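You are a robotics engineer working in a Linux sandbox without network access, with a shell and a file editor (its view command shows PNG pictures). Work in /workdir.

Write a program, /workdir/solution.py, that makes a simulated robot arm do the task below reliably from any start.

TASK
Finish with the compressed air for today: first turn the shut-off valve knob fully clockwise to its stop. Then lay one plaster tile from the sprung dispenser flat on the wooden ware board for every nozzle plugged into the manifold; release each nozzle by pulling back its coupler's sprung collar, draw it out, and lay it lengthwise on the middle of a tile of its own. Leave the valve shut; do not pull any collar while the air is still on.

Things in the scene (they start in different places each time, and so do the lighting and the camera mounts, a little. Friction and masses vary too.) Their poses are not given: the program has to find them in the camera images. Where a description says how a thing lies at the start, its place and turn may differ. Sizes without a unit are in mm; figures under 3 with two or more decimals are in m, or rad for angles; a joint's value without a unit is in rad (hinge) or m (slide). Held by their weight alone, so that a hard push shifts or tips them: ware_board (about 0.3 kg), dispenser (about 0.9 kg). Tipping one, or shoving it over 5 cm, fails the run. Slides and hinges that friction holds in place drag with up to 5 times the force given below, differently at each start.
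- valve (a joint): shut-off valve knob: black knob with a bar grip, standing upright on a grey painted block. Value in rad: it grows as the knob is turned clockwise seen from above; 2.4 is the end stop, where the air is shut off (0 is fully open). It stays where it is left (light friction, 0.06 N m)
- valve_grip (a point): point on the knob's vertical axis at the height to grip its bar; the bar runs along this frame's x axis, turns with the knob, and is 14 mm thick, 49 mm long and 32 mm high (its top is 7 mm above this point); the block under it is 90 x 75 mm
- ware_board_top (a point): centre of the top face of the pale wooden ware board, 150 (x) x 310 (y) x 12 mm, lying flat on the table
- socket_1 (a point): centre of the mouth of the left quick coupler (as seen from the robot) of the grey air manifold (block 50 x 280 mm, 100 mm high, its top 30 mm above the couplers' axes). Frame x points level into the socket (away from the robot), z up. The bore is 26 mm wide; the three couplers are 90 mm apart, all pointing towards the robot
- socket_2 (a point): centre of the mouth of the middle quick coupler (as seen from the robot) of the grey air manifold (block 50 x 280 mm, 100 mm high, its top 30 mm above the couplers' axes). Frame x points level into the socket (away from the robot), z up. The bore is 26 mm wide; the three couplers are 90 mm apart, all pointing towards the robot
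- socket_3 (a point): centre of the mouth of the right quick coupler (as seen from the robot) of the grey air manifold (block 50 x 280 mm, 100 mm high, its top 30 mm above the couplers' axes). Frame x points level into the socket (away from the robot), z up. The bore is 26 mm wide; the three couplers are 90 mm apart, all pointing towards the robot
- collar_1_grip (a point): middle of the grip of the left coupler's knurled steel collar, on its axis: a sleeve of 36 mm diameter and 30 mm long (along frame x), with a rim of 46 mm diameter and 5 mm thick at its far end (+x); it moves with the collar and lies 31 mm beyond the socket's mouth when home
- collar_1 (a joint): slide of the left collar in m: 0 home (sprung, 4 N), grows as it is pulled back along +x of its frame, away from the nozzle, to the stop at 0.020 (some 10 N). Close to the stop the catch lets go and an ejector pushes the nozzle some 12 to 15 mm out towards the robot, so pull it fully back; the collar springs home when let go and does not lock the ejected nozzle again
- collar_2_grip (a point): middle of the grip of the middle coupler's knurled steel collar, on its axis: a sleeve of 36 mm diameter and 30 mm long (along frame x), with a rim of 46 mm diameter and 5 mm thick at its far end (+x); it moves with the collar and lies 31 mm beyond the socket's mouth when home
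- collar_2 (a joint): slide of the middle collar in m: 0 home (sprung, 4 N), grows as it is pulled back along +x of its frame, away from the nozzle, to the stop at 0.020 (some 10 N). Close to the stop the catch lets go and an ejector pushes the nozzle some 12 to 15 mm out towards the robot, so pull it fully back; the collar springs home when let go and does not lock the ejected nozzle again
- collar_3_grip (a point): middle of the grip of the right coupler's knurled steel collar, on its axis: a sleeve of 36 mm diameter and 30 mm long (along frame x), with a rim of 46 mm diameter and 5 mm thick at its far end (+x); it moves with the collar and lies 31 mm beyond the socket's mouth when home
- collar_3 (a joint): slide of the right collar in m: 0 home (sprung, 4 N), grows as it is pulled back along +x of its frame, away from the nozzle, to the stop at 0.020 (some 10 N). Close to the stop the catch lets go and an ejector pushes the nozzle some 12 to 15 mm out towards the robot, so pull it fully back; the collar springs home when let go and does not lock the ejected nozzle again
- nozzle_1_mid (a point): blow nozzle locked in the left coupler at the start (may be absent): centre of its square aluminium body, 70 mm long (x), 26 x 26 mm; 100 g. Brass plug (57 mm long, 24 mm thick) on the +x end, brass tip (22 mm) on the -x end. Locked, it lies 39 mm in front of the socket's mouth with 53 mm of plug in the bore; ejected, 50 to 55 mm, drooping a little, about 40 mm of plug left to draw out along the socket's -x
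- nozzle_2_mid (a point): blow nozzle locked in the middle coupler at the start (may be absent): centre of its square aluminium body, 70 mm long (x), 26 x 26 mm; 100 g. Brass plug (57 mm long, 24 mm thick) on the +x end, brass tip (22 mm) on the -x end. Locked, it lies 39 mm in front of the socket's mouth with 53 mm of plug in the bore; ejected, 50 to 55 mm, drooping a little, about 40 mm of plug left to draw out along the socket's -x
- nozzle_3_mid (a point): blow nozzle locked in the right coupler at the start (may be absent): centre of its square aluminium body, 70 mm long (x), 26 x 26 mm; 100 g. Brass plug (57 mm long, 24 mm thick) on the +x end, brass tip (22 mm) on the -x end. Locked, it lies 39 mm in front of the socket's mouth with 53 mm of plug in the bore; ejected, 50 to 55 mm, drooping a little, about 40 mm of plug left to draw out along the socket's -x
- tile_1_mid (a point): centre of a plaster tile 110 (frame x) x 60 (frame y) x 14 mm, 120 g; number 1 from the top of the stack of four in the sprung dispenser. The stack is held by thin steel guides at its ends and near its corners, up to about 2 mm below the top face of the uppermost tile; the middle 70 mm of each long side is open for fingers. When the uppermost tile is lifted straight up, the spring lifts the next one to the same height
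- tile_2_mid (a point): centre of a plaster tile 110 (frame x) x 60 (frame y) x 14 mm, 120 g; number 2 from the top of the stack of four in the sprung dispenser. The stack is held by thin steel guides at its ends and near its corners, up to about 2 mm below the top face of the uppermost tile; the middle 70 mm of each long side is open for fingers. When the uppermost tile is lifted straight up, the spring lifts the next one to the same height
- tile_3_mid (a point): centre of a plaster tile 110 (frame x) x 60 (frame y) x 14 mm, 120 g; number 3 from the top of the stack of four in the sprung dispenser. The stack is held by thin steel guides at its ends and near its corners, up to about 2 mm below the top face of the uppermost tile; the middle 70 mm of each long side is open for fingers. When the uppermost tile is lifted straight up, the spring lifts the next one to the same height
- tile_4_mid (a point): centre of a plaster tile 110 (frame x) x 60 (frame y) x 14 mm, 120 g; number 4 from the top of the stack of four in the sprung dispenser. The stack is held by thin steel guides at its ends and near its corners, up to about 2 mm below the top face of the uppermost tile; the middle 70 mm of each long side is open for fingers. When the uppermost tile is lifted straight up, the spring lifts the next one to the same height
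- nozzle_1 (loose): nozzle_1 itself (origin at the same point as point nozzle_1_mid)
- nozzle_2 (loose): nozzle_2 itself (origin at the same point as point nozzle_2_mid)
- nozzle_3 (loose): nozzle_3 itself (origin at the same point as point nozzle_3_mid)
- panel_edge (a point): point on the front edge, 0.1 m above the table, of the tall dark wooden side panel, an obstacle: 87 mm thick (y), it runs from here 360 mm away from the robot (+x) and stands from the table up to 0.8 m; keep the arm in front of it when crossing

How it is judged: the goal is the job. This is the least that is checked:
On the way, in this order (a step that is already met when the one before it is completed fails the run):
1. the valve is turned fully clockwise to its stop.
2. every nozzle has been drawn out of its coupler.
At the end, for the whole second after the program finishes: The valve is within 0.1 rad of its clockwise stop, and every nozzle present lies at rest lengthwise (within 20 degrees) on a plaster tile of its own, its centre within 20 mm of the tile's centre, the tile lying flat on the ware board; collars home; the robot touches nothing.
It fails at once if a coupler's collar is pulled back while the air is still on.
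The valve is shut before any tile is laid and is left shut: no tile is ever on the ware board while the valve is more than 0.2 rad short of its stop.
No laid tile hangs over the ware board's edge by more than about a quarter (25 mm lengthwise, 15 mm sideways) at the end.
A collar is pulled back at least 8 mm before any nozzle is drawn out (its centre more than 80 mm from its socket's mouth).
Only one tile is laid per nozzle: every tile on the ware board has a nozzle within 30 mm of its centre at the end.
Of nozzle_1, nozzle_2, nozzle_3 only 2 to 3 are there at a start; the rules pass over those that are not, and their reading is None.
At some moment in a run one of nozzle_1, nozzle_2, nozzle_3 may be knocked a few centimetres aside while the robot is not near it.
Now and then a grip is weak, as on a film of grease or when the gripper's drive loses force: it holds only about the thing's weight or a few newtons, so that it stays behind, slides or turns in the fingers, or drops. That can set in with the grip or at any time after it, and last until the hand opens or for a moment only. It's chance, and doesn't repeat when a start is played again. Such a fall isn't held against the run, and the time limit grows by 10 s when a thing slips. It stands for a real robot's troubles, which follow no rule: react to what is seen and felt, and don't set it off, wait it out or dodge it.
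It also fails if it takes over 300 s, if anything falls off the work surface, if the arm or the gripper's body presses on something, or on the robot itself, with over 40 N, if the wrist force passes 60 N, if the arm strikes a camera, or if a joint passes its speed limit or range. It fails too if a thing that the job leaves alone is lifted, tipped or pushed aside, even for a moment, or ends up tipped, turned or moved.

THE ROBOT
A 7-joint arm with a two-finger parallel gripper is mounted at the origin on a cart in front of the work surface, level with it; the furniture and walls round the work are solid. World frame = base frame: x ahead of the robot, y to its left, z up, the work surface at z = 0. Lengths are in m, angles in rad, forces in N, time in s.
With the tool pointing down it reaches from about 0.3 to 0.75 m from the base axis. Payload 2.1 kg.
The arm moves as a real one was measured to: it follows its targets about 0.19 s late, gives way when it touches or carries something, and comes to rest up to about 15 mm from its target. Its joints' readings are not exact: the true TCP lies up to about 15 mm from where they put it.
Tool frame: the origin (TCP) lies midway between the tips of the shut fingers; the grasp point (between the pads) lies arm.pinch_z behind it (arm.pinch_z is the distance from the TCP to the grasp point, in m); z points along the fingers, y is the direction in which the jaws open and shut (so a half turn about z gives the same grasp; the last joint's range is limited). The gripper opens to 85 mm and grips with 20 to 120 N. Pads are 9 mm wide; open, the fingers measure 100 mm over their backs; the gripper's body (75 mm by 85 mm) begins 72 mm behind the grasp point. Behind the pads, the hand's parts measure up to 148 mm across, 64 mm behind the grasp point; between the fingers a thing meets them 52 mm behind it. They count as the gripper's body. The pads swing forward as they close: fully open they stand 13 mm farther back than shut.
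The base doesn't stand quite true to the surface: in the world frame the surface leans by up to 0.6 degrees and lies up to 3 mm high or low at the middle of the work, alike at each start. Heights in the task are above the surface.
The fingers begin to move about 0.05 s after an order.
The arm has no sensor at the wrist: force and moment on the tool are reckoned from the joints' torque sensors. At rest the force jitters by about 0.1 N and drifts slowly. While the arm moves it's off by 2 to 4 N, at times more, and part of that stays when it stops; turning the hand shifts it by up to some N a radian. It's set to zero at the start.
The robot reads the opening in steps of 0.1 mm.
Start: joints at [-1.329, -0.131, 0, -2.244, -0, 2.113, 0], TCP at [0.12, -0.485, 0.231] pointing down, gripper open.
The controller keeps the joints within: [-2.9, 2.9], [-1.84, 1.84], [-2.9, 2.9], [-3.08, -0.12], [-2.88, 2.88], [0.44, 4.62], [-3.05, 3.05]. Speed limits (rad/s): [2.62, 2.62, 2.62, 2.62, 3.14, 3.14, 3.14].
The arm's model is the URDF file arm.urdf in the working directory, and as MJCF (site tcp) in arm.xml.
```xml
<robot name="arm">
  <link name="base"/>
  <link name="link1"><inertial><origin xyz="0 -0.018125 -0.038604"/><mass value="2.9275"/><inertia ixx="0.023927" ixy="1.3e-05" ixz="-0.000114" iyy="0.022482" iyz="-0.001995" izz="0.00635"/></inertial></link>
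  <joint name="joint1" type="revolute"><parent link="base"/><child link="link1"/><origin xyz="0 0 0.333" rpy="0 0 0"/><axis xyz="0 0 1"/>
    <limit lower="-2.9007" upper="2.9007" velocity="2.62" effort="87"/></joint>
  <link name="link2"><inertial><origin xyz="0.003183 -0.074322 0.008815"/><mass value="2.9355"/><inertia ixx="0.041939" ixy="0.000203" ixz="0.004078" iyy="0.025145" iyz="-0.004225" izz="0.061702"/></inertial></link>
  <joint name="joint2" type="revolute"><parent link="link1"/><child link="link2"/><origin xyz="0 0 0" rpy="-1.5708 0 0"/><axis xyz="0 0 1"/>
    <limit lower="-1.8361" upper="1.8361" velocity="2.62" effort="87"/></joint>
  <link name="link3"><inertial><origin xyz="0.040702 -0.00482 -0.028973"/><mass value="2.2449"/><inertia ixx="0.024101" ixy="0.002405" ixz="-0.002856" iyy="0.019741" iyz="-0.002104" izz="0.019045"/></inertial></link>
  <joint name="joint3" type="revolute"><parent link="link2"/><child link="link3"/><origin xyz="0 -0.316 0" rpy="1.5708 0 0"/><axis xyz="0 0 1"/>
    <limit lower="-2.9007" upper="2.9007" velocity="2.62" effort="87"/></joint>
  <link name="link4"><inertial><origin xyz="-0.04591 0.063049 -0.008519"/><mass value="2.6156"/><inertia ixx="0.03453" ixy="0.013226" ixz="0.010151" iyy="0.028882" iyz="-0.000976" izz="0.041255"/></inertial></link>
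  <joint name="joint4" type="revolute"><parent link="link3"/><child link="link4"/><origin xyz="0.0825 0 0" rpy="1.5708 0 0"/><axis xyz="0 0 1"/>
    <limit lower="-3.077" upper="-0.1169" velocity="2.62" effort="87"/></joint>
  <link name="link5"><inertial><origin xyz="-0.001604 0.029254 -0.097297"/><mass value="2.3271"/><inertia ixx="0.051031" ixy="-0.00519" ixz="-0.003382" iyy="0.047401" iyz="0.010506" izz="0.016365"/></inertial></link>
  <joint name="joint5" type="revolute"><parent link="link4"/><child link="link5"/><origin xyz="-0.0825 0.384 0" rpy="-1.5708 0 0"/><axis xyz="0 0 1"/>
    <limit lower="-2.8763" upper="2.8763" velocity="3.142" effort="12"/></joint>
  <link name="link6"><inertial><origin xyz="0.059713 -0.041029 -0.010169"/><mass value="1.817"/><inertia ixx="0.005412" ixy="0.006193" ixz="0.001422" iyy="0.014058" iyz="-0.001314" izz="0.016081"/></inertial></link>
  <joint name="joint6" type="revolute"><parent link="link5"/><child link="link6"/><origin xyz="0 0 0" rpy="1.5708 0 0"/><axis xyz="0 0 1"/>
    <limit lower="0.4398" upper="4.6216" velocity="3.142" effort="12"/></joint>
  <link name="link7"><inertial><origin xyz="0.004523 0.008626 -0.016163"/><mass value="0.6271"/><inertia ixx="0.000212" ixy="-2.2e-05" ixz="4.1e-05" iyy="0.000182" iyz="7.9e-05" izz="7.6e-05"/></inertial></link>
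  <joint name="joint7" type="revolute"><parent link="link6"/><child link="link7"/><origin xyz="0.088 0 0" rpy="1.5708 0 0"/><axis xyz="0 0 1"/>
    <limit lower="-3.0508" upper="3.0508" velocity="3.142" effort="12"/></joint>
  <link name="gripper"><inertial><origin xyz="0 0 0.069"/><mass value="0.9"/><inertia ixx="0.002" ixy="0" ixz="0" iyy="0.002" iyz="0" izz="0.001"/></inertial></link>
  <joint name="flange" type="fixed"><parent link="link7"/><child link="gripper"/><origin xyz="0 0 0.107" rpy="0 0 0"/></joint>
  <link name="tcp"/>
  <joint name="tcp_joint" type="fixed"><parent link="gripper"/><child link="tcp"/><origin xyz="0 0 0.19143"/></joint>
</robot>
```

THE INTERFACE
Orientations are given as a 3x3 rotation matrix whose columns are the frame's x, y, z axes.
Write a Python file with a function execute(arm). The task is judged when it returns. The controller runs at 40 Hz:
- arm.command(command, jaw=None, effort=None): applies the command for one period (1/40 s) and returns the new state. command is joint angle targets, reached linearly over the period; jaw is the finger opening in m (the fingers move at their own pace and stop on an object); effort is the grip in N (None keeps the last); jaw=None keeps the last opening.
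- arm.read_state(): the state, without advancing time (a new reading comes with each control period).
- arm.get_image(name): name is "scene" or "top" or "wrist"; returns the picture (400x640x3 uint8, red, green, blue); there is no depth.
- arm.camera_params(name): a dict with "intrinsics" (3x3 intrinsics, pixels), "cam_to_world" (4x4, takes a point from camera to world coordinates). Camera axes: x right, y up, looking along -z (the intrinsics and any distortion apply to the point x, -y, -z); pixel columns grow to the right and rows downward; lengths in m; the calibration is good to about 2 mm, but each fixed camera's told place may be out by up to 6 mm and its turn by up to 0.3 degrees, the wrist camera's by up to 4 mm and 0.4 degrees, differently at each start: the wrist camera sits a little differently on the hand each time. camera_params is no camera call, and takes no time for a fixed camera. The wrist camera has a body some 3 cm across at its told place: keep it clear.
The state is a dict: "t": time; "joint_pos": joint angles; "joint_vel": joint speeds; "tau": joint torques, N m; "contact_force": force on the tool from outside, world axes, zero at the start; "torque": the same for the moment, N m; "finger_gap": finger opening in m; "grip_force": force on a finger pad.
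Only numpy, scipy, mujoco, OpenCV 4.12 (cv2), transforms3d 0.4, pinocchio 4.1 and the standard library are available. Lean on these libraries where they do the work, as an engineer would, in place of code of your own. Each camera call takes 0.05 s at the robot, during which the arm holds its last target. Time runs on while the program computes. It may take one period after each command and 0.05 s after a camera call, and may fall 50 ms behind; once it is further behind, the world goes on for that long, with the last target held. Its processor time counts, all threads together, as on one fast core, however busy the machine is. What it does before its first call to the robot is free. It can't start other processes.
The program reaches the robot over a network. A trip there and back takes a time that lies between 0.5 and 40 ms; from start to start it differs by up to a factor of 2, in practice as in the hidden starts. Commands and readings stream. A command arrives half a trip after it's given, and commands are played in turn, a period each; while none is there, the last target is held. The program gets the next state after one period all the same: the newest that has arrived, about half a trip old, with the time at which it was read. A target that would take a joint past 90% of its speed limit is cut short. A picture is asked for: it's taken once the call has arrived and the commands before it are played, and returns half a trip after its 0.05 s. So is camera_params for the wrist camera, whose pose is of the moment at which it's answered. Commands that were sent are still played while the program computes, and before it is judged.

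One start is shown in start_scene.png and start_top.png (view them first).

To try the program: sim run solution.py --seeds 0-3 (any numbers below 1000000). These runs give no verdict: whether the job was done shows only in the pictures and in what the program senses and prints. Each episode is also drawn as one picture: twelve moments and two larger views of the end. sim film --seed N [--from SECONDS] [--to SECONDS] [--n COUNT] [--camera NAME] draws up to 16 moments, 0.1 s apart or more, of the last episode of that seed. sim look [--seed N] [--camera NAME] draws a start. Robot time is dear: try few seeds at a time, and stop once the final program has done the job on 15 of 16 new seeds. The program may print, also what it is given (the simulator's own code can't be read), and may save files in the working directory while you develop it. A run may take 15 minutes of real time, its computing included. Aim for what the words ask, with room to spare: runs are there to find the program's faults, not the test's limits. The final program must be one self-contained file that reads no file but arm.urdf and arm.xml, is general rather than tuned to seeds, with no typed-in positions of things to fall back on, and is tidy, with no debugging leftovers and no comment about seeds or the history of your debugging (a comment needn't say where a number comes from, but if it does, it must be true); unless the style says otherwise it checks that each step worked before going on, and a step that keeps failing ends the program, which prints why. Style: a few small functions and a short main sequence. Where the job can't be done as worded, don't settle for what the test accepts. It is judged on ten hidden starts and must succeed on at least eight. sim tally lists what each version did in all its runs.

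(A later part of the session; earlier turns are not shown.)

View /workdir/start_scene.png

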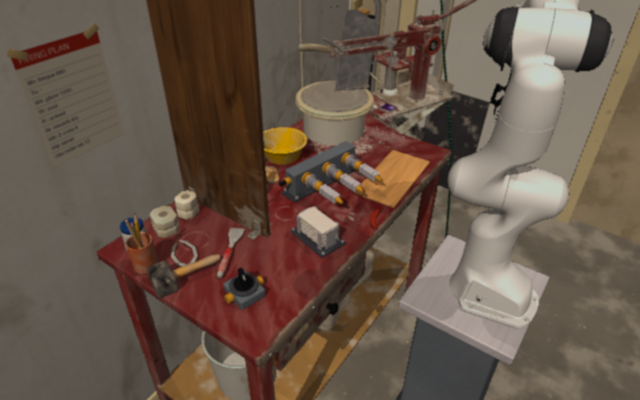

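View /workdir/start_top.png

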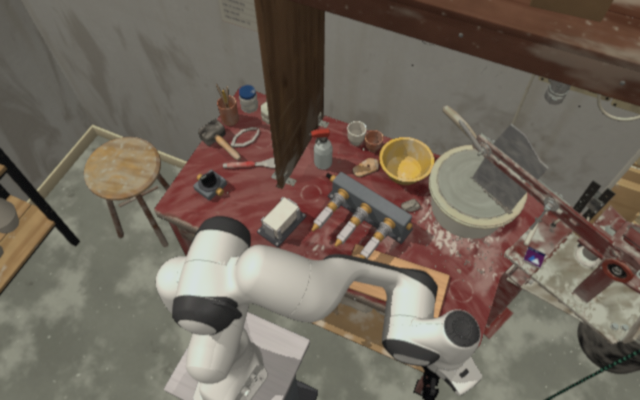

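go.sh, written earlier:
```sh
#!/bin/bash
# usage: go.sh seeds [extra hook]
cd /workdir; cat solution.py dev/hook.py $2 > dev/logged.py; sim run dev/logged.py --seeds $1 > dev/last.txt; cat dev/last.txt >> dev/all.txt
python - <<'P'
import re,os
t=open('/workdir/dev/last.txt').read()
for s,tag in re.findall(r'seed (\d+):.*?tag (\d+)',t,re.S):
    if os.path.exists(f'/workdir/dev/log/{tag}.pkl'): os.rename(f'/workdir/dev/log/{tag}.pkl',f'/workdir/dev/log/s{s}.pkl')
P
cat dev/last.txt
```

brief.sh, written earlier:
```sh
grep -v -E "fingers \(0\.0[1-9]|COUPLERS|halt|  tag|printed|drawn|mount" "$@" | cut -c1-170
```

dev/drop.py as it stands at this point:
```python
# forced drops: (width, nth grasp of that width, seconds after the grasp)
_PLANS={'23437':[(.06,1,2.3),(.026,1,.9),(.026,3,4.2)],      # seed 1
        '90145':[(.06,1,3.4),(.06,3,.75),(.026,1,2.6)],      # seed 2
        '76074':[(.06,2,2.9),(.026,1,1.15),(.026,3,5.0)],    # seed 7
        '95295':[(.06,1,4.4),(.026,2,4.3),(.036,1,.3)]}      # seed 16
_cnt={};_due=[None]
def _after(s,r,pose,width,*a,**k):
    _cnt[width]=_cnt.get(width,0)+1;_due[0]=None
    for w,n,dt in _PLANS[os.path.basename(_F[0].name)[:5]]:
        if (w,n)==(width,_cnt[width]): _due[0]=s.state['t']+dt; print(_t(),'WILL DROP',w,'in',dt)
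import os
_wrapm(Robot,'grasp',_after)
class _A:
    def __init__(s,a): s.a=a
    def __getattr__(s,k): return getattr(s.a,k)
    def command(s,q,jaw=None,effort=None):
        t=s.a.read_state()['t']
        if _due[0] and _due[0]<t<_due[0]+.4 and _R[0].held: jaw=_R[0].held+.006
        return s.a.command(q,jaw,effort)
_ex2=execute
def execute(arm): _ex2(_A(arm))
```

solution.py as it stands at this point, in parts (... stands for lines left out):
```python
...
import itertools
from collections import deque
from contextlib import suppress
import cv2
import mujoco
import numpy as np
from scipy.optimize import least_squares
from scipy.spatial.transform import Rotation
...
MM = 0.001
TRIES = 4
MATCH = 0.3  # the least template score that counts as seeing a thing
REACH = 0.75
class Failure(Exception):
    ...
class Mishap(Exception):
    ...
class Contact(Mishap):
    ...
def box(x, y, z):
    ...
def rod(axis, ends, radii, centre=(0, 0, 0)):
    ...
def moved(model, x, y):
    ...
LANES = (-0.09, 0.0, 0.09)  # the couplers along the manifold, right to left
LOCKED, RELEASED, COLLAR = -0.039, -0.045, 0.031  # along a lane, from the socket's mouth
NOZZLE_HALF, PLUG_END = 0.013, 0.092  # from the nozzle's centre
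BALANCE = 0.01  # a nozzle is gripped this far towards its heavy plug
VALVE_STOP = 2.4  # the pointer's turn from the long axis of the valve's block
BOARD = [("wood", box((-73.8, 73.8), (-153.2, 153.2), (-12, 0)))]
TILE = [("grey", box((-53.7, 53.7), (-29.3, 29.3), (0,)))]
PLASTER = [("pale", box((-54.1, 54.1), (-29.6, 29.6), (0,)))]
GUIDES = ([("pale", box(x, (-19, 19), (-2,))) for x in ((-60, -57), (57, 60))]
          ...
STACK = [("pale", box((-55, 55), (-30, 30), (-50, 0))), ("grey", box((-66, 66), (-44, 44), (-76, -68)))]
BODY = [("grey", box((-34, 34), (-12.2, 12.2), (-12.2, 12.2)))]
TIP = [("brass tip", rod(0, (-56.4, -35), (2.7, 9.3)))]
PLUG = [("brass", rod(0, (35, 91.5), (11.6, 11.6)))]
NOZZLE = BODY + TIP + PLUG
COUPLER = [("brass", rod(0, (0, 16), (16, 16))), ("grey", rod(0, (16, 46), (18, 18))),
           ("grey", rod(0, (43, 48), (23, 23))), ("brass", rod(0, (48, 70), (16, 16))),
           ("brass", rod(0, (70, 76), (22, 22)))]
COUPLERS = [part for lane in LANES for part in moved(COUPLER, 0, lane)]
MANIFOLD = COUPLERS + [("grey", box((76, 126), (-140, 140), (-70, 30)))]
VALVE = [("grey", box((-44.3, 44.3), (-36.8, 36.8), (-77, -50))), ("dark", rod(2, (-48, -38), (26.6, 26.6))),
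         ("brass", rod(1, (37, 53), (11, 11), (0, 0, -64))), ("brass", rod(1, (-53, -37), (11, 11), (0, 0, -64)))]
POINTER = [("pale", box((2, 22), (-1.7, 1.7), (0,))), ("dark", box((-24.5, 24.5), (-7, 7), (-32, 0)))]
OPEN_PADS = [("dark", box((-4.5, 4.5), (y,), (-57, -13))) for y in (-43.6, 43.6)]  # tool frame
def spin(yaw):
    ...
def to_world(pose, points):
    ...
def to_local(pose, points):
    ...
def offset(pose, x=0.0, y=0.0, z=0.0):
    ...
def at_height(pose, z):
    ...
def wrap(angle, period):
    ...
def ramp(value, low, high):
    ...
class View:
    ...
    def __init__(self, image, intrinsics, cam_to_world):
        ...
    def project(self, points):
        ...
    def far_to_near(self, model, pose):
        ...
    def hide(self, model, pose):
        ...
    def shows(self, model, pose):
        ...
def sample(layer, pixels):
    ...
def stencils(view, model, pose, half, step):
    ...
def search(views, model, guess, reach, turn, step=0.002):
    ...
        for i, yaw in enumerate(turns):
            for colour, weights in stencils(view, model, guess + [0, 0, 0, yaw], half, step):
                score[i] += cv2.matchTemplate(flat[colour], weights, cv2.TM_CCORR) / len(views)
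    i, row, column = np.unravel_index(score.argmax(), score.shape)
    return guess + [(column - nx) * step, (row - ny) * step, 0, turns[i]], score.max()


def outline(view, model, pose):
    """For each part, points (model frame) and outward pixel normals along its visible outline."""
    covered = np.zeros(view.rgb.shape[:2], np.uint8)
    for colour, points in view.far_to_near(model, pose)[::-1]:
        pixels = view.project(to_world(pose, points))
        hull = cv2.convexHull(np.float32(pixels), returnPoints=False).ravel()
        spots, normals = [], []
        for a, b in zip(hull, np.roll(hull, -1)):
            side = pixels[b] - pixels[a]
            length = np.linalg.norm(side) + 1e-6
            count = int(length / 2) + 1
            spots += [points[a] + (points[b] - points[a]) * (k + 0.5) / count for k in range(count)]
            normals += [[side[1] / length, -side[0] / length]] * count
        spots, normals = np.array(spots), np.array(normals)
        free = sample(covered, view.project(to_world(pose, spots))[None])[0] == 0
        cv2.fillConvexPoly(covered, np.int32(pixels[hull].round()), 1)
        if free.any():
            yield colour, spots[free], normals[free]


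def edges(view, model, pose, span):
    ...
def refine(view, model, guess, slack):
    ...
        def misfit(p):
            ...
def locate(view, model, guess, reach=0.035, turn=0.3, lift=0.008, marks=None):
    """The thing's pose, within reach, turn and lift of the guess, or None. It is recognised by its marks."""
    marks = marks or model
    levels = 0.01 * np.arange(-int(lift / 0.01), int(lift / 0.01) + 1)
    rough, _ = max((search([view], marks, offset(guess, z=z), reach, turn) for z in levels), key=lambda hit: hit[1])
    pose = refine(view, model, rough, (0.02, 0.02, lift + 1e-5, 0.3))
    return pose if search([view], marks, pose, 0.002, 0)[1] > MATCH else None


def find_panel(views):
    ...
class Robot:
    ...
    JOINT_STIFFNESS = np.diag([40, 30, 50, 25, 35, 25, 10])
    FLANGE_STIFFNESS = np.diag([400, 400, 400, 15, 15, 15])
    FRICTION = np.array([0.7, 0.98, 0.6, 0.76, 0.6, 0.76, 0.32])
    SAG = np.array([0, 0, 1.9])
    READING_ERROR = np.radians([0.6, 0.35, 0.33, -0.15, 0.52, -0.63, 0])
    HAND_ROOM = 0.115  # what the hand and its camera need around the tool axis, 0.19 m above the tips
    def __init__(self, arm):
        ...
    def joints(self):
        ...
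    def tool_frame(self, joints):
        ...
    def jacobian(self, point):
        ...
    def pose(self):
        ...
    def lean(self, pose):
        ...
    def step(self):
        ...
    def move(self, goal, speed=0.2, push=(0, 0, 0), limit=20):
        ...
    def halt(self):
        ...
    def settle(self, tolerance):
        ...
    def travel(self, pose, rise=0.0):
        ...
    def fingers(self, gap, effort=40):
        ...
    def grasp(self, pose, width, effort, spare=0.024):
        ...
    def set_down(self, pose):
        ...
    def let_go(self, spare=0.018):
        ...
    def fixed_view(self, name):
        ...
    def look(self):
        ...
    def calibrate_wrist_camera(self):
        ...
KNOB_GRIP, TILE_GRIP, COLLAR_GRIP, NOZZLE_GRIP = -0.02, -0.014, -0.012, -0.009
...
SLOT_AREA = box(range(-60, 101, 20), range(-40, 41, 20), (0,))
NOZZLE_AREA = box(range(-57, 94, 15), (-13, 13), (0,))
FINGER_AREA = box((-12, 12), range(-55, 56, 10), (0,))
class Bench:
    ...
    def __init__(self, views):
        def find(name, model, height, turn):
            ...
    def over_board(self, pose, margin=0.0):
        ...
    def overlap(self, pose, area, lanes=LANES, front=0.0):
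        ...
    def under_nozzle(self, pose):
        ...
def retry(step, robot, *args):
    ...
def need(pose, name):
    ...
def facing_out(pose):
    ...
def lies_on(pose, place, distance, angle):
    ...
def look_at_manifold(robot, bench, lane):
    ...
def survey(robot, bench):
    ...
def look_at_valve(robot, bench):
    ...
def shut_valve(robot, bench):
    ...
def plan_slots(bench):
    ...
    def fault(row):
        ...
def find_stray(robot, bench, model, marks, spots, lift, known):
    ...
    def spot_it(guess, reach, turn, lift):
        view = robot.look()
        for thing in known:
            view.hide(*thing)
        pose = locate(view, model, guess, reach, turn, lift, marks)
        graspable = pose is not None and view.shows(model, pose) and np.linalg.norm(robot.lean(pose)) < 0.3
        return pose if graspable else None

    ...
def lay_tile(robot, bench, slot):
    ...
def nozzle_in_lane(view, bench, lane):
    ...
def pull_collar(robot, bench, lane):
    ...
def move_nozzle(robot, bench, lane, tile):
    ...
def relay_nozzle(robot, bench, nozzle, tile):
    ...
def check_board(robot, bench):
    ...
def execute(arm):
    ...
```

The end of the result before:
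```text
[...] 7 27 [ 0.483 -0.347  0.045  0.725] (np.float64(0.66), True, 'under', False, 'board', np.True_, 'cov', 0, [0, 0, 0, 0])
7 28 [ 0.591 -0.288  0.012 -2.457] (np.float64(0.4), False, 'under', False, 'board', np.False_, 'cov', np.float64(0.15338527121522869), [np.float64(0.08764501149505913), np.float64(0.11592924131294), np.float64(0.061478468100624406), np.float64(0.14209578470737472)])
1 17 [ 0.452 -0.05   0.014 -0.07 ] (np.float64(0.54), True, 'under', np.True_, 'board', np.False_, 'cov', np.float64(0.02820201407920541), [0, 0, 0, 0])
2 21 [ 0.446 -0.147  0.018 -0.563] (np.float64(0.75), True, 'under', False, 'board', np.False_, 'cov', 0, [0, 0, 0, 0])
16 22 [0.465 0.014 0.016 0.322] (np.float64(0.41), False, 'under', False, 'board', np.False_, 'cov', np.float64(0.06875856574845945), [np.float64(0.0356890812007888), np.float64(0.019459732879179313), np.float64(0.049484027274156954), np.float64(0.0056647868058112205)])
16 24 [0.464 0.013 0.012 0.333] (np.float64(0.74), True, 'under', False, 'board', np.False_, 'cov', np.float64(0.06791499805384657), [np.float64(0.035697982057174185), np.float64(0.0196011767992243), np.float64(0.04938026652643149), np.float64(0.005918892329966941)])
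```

```bash
cd /workdir && python - <<'P'
s=open('solution.py').read()
def rep(a,b):
    global s
    assert s.count(a)==1,a
    s=s.replace(a,b)
rep('''        graspable = pose is not None and view.shows(model, pose) and np.linalg.norm(robot.lean(pose)) < 0.3
        return pose if graspable else None
''','''        seen = pose is not None and view.shows(model, pose) and match(view, marks, pose) > MATCH + 0.1
        return pose if seen and np.linalg.norm(robot.lean(pose)) < 0.3 else None
''')
rep('''    return pose if search([view], marks, pose, 0.002, 0)[1] > MATCH else None
''','''    return pose if match(view, marks, pose) > MATCH else None
''')
rep('''def outline(view''','''def match(view, model, pose):
    return search([view], model, pose, 0.002, 0)[1]


def outline(view''')
open('solution.py','w').write(s)
d=open('dev/drop.py').read()
d=d.replace("[(.06,2,2.9),(.026,1,1.15),(.026,3,5.0)]","[(.06,2,3.3),(.026,2,5.8)]").replace("[(.06,1,4.4),(.026,2,4.3),(.036,1,.3)]","[(.06,1,2.9),(.026,2,5.0)]")
open('dev/drop.py','w').write(d)
P
dev/go.sh 7,16 dev/drop.py | dev/brief.sh
```

```text
seed 7: ran (138.93 s, 4.05 s of it while the program computed)
  peaks (forces smoothed over 0.04 s; joint_speed as a share of its limit): {'wrist_N': 20.68, 'joint_speed': 0.59}
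    rough [0.5943 0.1598] [0.524  0.26   0.074  0.6468] [ 0.472   0.12    0.074  -0.2772] [ 0.508 -0.132  0.07  -0.1  ] [ 0.444  -0.284   0.012   0.0924]
       3.2 v3 BOARD [ 0.4479 -0.2841  0.0163  0.1289] d [ 3.9 -0.1  4.3 36.5] score 0.90 
       4.9 v4 front [ 0.4647 -0.2095  0.0688 -0.1215] d [ 20.5  -1.9  -4.5 -14.2] score 0.90 
       4.9 v4 front [ 0.4457 -0.1454  0.0734 -0.2055] d [ -8.2 -27.3   0.1 -98.3] score 0.02 NONE
       4.9 v4 front [ 0.4836 -0.0313  0.0694 -0.0971] d [20.1 -2.7 -4.  10.1] score 0.90 
    plugged [-0.09, 0.09] slots [np.float64(-0.115), np.float64(-0.04)]
       9.4 v5 VALVE [0.5241 0.2771 0.0747 0.5278] d [   0.1   17.1    0.7 -119. ] score 0.60 
       9.4 valve reading 2.9187068634225986 short -1.4922341956204175
      15.8   fingers (0.0, 100) 9.5 err [-0.  -0.4 -0.  -1.7] z 0.0546 F [-1.9 -2.9 -0.3]
      23.6 v6 VALVE [0.5239 0.2766 0.0753 0.5314] d [-0.2 -0.5  0.6  3.7] score 0.56 
      23.6 valve reading 1.2713598345932482 short -0.0016459205582801673
      26.8 v7 front [ 0.4702  0.1258  0.0754 -0.2805] d [-1.8  5.8  1.4 -3.3] score 0.69 
      29.5   fingers (0.0, 50) 56.9 err [-0.1  0.2 -0.4  1.8] z 0.0611 F [-1.   0.6  0.1]
      41.0 v8 TILE [ 0.4541 -0.3995  0.0323  0.1252] d [ 1.3 -0.1  2.  -3.7] score 0.95 
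      44.6 v9 front [ 0.4703  0.1259  0.0751 -0.2807] d [ 0.1  0.1  1.1 -0.2] score 0.69 
      47.3   fingers (0.0, 50) 56.9 err [-0.2  0.2 -0.4  1.5] z 0.0608 F [-2.   0.6 -0.3]
      47.3 WILL DROP 0.06 in 3.3
    lay tile: the load slipped out of the fingers
      52.5 STRAY SEARCH
      53.9 v10 PLASTER [ 0.4581  0.0264  0.0188 -0.296 ] d [   1.   115.6  -42.5 -189.7] score 0.78 
      55.9 v11 PLASTER [ 0.4571  0.0282  0.0172 -0.2982] d [-1.   1.9 -1.6 -2.2] score 0.65 
      55.9 stray [ 0.4571  0.0282  0.0172 -0.2982]
    lay tile: the dropped tile lies under a nozzle and is left on the table
      57.2 v12 front [ 0.4702  0.126   0.0751 -0.2813] d [-0.   0.   1.1 -0.6] score 0.63 
      59.9   fingers (0.0, 50) 56.9 err [-0.2 -0.2 -0.4 -1. ] z 0.0607 F [-1.2  0.3  1.2]
      71.0 v13 TILE [ 0.4442 -0.3249  0.0313  0.1285] d [ 1.   0.1  1.  -0.4] score 0.96 
      72.5 v14 front [ 0.4652 -0.2096  0.0715 -0.1201] d [ 19.6  -2.1   2.1 -16.6] score 0.86 
      75.5   fingers (0.0, 60) 32.4 err [-0.4 -0.4 -0.1 -1.6] z 0.0572 F [-1.  -0.2 -0.7]
      80.8 v15 front [ 0.4506 -0.2081  0.0674 -0.1242] d [  5.   -0.6  -1.8 -20.9] score 0.87 
      84.1   fingers (0.0, 60) 23.7 err [ 0.1  0.1 -0.2 -0.6] z 0.0570 F [-2.  -0.5  1. ]
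      86.3 v16 front [ 0.3969 -0.2013  0.0702 -0.1258] d [ -1.1   1.2   4.  -22.5] score 0.66 
      96.2 v17 TILE [ 0.4545 -0.3999  0.0323  0.1288] d [ 0.4 -0.4  0.   3.6] score 0.75 
      96.2 v17 TILE [ 0.4449 -0.3244  0.0313  0.1308] d [0.8 0.5 0.  2.3] score 0.92 
      96.2 v17 NOZZLE [ 0.4567 -0.3999  0.0453  0.0983] d [  2.2   0.   -0.  -30.5] score 0.66 
      98.3 v18 front [ 0.4829 -0.0303  0.0699 -0.1056] d [20.2 -1.9 -3.2 -5.9] score 0.85 
     101.2   fingers (0.0, 60) 32.0 err [-0.1 -0.4 -0.  -0.9] z 0.0611 F [-1.2  0.2 -0. ]
     106.4 v19 front [ 0.4689 -0.0289  0.0666 -0.1073] d [ 6.1 -0.7 -6.6 -7.8] score 0.89 
     109.7   fingers (0.0, 60) 23.3 err [ 0.3 -0.7  0.1 -0.3] z 0.0615 F [-1.4  0.  -1.1]
     109.7 WILL DROP 0.026 in 5.8
     112.0 v20 front [ 0.4138 -0.0245  0.068  -0.1124] d [ -1.5  -0.3  -2.4 -12.9] score 0.69 
    move nozzle: the load slipped out of the fingers
     119.5 v21 front [ 0.4694  0.0065  0.0713 -0.2972] d [   6.1   35.4   -0.  -195. ] score 0.25 NONE
     121.6 v22 TILE [ 0.4541 -0.4001  0.0323  0.1282] d [-0.4 -0.2  0.  -0.6] score 0.60 
     121.6 v22 TILE [ 0.4443 -0.3248  0.0313  0.131 ] d [-0.6 -0.4  0.   0.2] score 0.69 
     121.6 v22 NOZZLE [ 0.457  -0.4025  0.0453  0.1627] d [ 3.  -2.5  0.  34.5] score 0.67 
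     121.6 v22 NOZZLE [ 0.4678 -0.3313  0.0443  1.0619] d [ 23.4  -6.5  -0.  931. ] score 0.27 NONE
    check board: a nozzle is off its tile
     121.6 STRAY SEARCH
     123.0 v23 NOZZLE [ 0.4825 -0.3498  0.0427  0.5681] d [ 25.9 -27.1   6.4 437.3] score 0.67 
     125.6 v24 NOZZLE [ 0.4817 -0.3499  0.0433  0.5687] d [-0.8 -0.1  0.6  0.6] score 0.72 
     125.6 stray [ 0.4817 -0.3499  0.0433  0.5687]
     128.6   fingers (0.0, 60) 23.5 err [0.3 0.3 0.5 2.4] z 0.0348 F [-1.8  0.5 -1.4]
     137.4 v25 TILE [ 0.4541 -0.3999  0.0323  0.1302] d [0.1 0.2 0.  2. ] score 0.75 
     137.4 v25 TILE [ 0.4445 -0.3247  0.0313  0.1313] d [0.1 0.  0.  0.4] score 0.84 
     137.4 v25 NOZZLE [ 0.4569 -0.4027  0.0453  0.1612] d [ 2.8 -2.8  0.  31. ] score 0.67 
     137.4 v25 NOZZLE [ 0.445  -0.3243  0.0443  0.1294] d [ 0.6  0.4 -0.  -2. ] score 0.67 
     137.4 end
seed 16: ran (157.51 s, 4.35 s of it while the program computed)
  peaks (forces smoothed over 0.04 s; joint_speed as a share of its limit): {'wrist_N': 21.84, 'joint_speed': 0.58}
    rough [0.605  0.1593] [0.412 0.328 0.074 0.   ] [0.452  0.204  0.074  0.5544] [ 0.484  0.     0.07  -0.3  ] [ 0.508 -0.4    0.012  0.   ]
       3.2 v3 BOARD [ 0.5148 -0.3923  0.0161  0.0428] d [ 6.8  7.7  4.1 42.8] score 0.94 
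       5.7 v4 front [ 0.423  -0.0682  0.0695 -0.3189] d [ 19.3  -4.5  -1.2 -14.7] score 0.89 
       5.7 v4 front [ 0.4136 -0.0104  0.0709 -0.1992] d [-17.1 -32.6   0.1 105. ] score 0.03 NONE
       5.7 v4 front [ 0.4769  0.1021  0.0682 -0.3009] d [19.3 -6.  -2.5  3.2] score 0.87 
    plugged [-0.09, 0.09] slots [np.float64(-0.085), np.float64(0.115)]
       8.8 v5 VALVE [0.404  0.3477 0.0717 0.0002] d [-8.  19.7 -2.3  0.2] score 0.72 
       8.8 valve reading 2.8267271660720845 short -1.0566887829812286
      14.3   fingers (0.0, 100) 9.8 err [-0.3 -0.7 -0.2 -1.6] z 0.0515 F [-2.   1.6 -0.7]
      22.7 v6 VALVE [0.4044 0.3471 0.0712 0.001 ] d [ 0.3 -0.7 -0.5  0.8] score 0.77 
      22.7 valve reading 0.744356427888782 short 0.0017670758793926211
      24.5 v7 front [0.4446 0.2174 0.0743 0.5762] d [-7.4 13.4  0.3 21.8] score 0.62 
      27.1   fingers (0.0, 50) 57.0 err [-0.   0.2 -0.3  1.8] z 0.0600 F [2.3 2.8 1.2]
      27.1 WILL DROP 0.06 in 2.9
    lay tile: the load slipped out of the fingers
      32.0 STRAY SEARCH
      33.3 v8 PLASTER [ 0.3225 -0.0718  0.1054 -1.5691] d [ -141.2   -85.1    44.3 -1986.3] score 0.53 
      35.9 v9 PLASTER [ 0.3051 -0.084   0.1244 -1.5584] d [-17.4 -12.2  19.   10.7] score 0.43 
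      35.9 stray [ 0.3051 -0.084   0.1244 -1.5584]
      38.7   fingers (0.0, 50) 0.0 err [ 0.2 -0.3  0.3 -0.9] z 0.1108 F [-1.2 -1.5 -0.4]
    lay tile: the fingers closed to 0 mm on a thing 60 mm wide
      42.5 v10 front [0.4443 0.2176 0.0741 0.5728] d [-0.3  0.3  0.1 -3.4] score 0.63 
      46.1   fingers (0.0, 50) 57.0 err [ 0.4 -0.6 -0.2  0.4] z 0.0599 F [ 0.8  1.5 -0.1]
      58.0 v11 TILE [ 0.5092 -0.4777  0.0323  0.0431] d [ 0.8 -0.1  2.2  0.3] score 0.95 
      61.6 v12 front [0.4444 0.2177 0.074  0.5732] d [0.1 0.  0.  0.4] score 0.63 
      64.2   fingers (0.0, 50) 57.0 err [ 0.1 -0.2 -0.4  1.4] z 0.0597 F [ 1.5  1.7 -0.5]
      75.3 v13 TILE [ 0.4999 -0.2775  0.0306  0.0421] d [-0.   0.3  0.5 -0.7] score 0.95 
      77.0 v14 front [ 0.4233 -0.0693  0.0697 -0.3111] d [18.6 -6.1  1.2 -3.7] score 0.88 
      79.9   fingers (0.0, 60) 32.4 err [ 0.  -0.2  0.  -0.9] z 0.0566 F [ 1.6  0.2 -1.7]
      85.2 v15 front [ 0.4095 -0.065   0.0664 -0.3102] d [ 4.6 -1.8 -1.8 -4.6] score 0.90 
      88.5   fingers (0.0, 60) 23.6 err [ 0.4 -0.   0.2  1.1] z 0.0565 F [-0.3 -0.6  1.2]
      90.7 v16 front [ 0.3581 -0.0487  0.068  -0.3326] d [ -1.4   0.1   2.7 -27. ] score 0.62 
     102.1 v17 TILE [ 0.5088 -0.4763  0.0323  0.0442] d [-0.4  1.4  0.   1.1] score 0.79 
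     102.1 v17 TILE [ 0.5018 -0.278   0.0306  0.0454] d [ 2.  -0.5  0.   3.3] score 0.87 
     102.1 v17 NOZZLE [ 0.5107 -0.4772  0.0453  0.0267] d [  2.   -0.9  -0.  -17.5] score 0.66 
     107.1 v18 front [ 0.4773  0.1032  0.0696 -0.2911] d [20.3 -6.  -0.4 11. ] score 0.86 
     111.0   fingers (0.0, 60) 32.4 err [ 0.2  0.7  0.5 -3.1] z 0.0585 F [ 3.7  0.  -2.5]
     116.2 v19 front [ 0.4621  0.1057  0.0678 -0.2903] d [ 5.1 -2.9 -1.5 12.5] score 0.78 
     119.6   fingers (0.0, 60) 24.5 err [-0.1  0.6 -0.2 -0.7] z 0.0572 F [-0.4  0.4  1.2]
     119.6 WILL DROP 0.026 in 5.0
     121.8 v20 front [ 0.4108  0.1237  0.0676 -0.3191] d [ -0.3   0.2   1.1 -16.2] score 0.66 
    move nozzle: the load slipped out of the fingers
     129.4 v21 front [ 0.4368  0.1302  0.0708 -0.106 ] d [-20.3  21.6   1.3 196.4] score 0.24 NONE
     134.2 v22 TILE [ 0.5089 -0.4763  0.0323  0.043 ] d [ 0.1  0.   0.  -1.2] score 0.79 
     134.2 v22 TILE [ 0.5017 -0.278   0.0306  0.0449] d [-0.1  0.   0.  -0.5] score 0.88 
     134.2 v22 NOZZLE [ 0.5107 -0.477   0.0453  0.0281] d [  1.8  -0.7  -0.  -14.9] score 0.66 
     134.2 v22 NOZZLE [ 0.4846 -0.3013  0.0436  0.3571] d [-17.1 -23.2  -0.  312.1] score 0.01 NONE
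    check board: a nozzle is off its tile
     134.2 STRAY SEARCH
     136.4 v23 NOZZLE [ 0.4484 -0.0445  0.0206 -0.078 ] d [-30.7  98.6 -15.5  12.8] score 0.70 
     139.1 v24 NOZZLE [ 0.448  -0.0447  0.0086 -0.0989] d [ -0.3  -0.1 -12.  -20.9] score 0.71 
     139.1 stray [ 0.448  -0.0447  0.0086 -0.0989]
     142.4   fingers (0.0, 60) 22.4 err [0.5 0.6 0.5 0.2] z 0.0186 F [ 1.6  1.  -0.3]
     156.0 v25 TILE [ 0.5091 -0.4763  0.0323  0.0448] d [ 0.2 -0.   0.   1.8] score 0.79 
     156.0 v25 TILE [ 0.5016 -0.278   0.0306  0.0451] d [-0.1  0.   0.   0.2] score 0.79 
     156.0 v25 NOZZLE [ 0.5108 -0.4772  0.0453  0.0259] d [  1.7  -0.8  -0.  -18.9] score 0.66 
     156.0 v25 NOZZLE [ 0.5038 -0.277   0.0436  0.0369] d [ 2.2  1.1 -0.  -8.2] score 0.65 
     156.0 end
2 run
```

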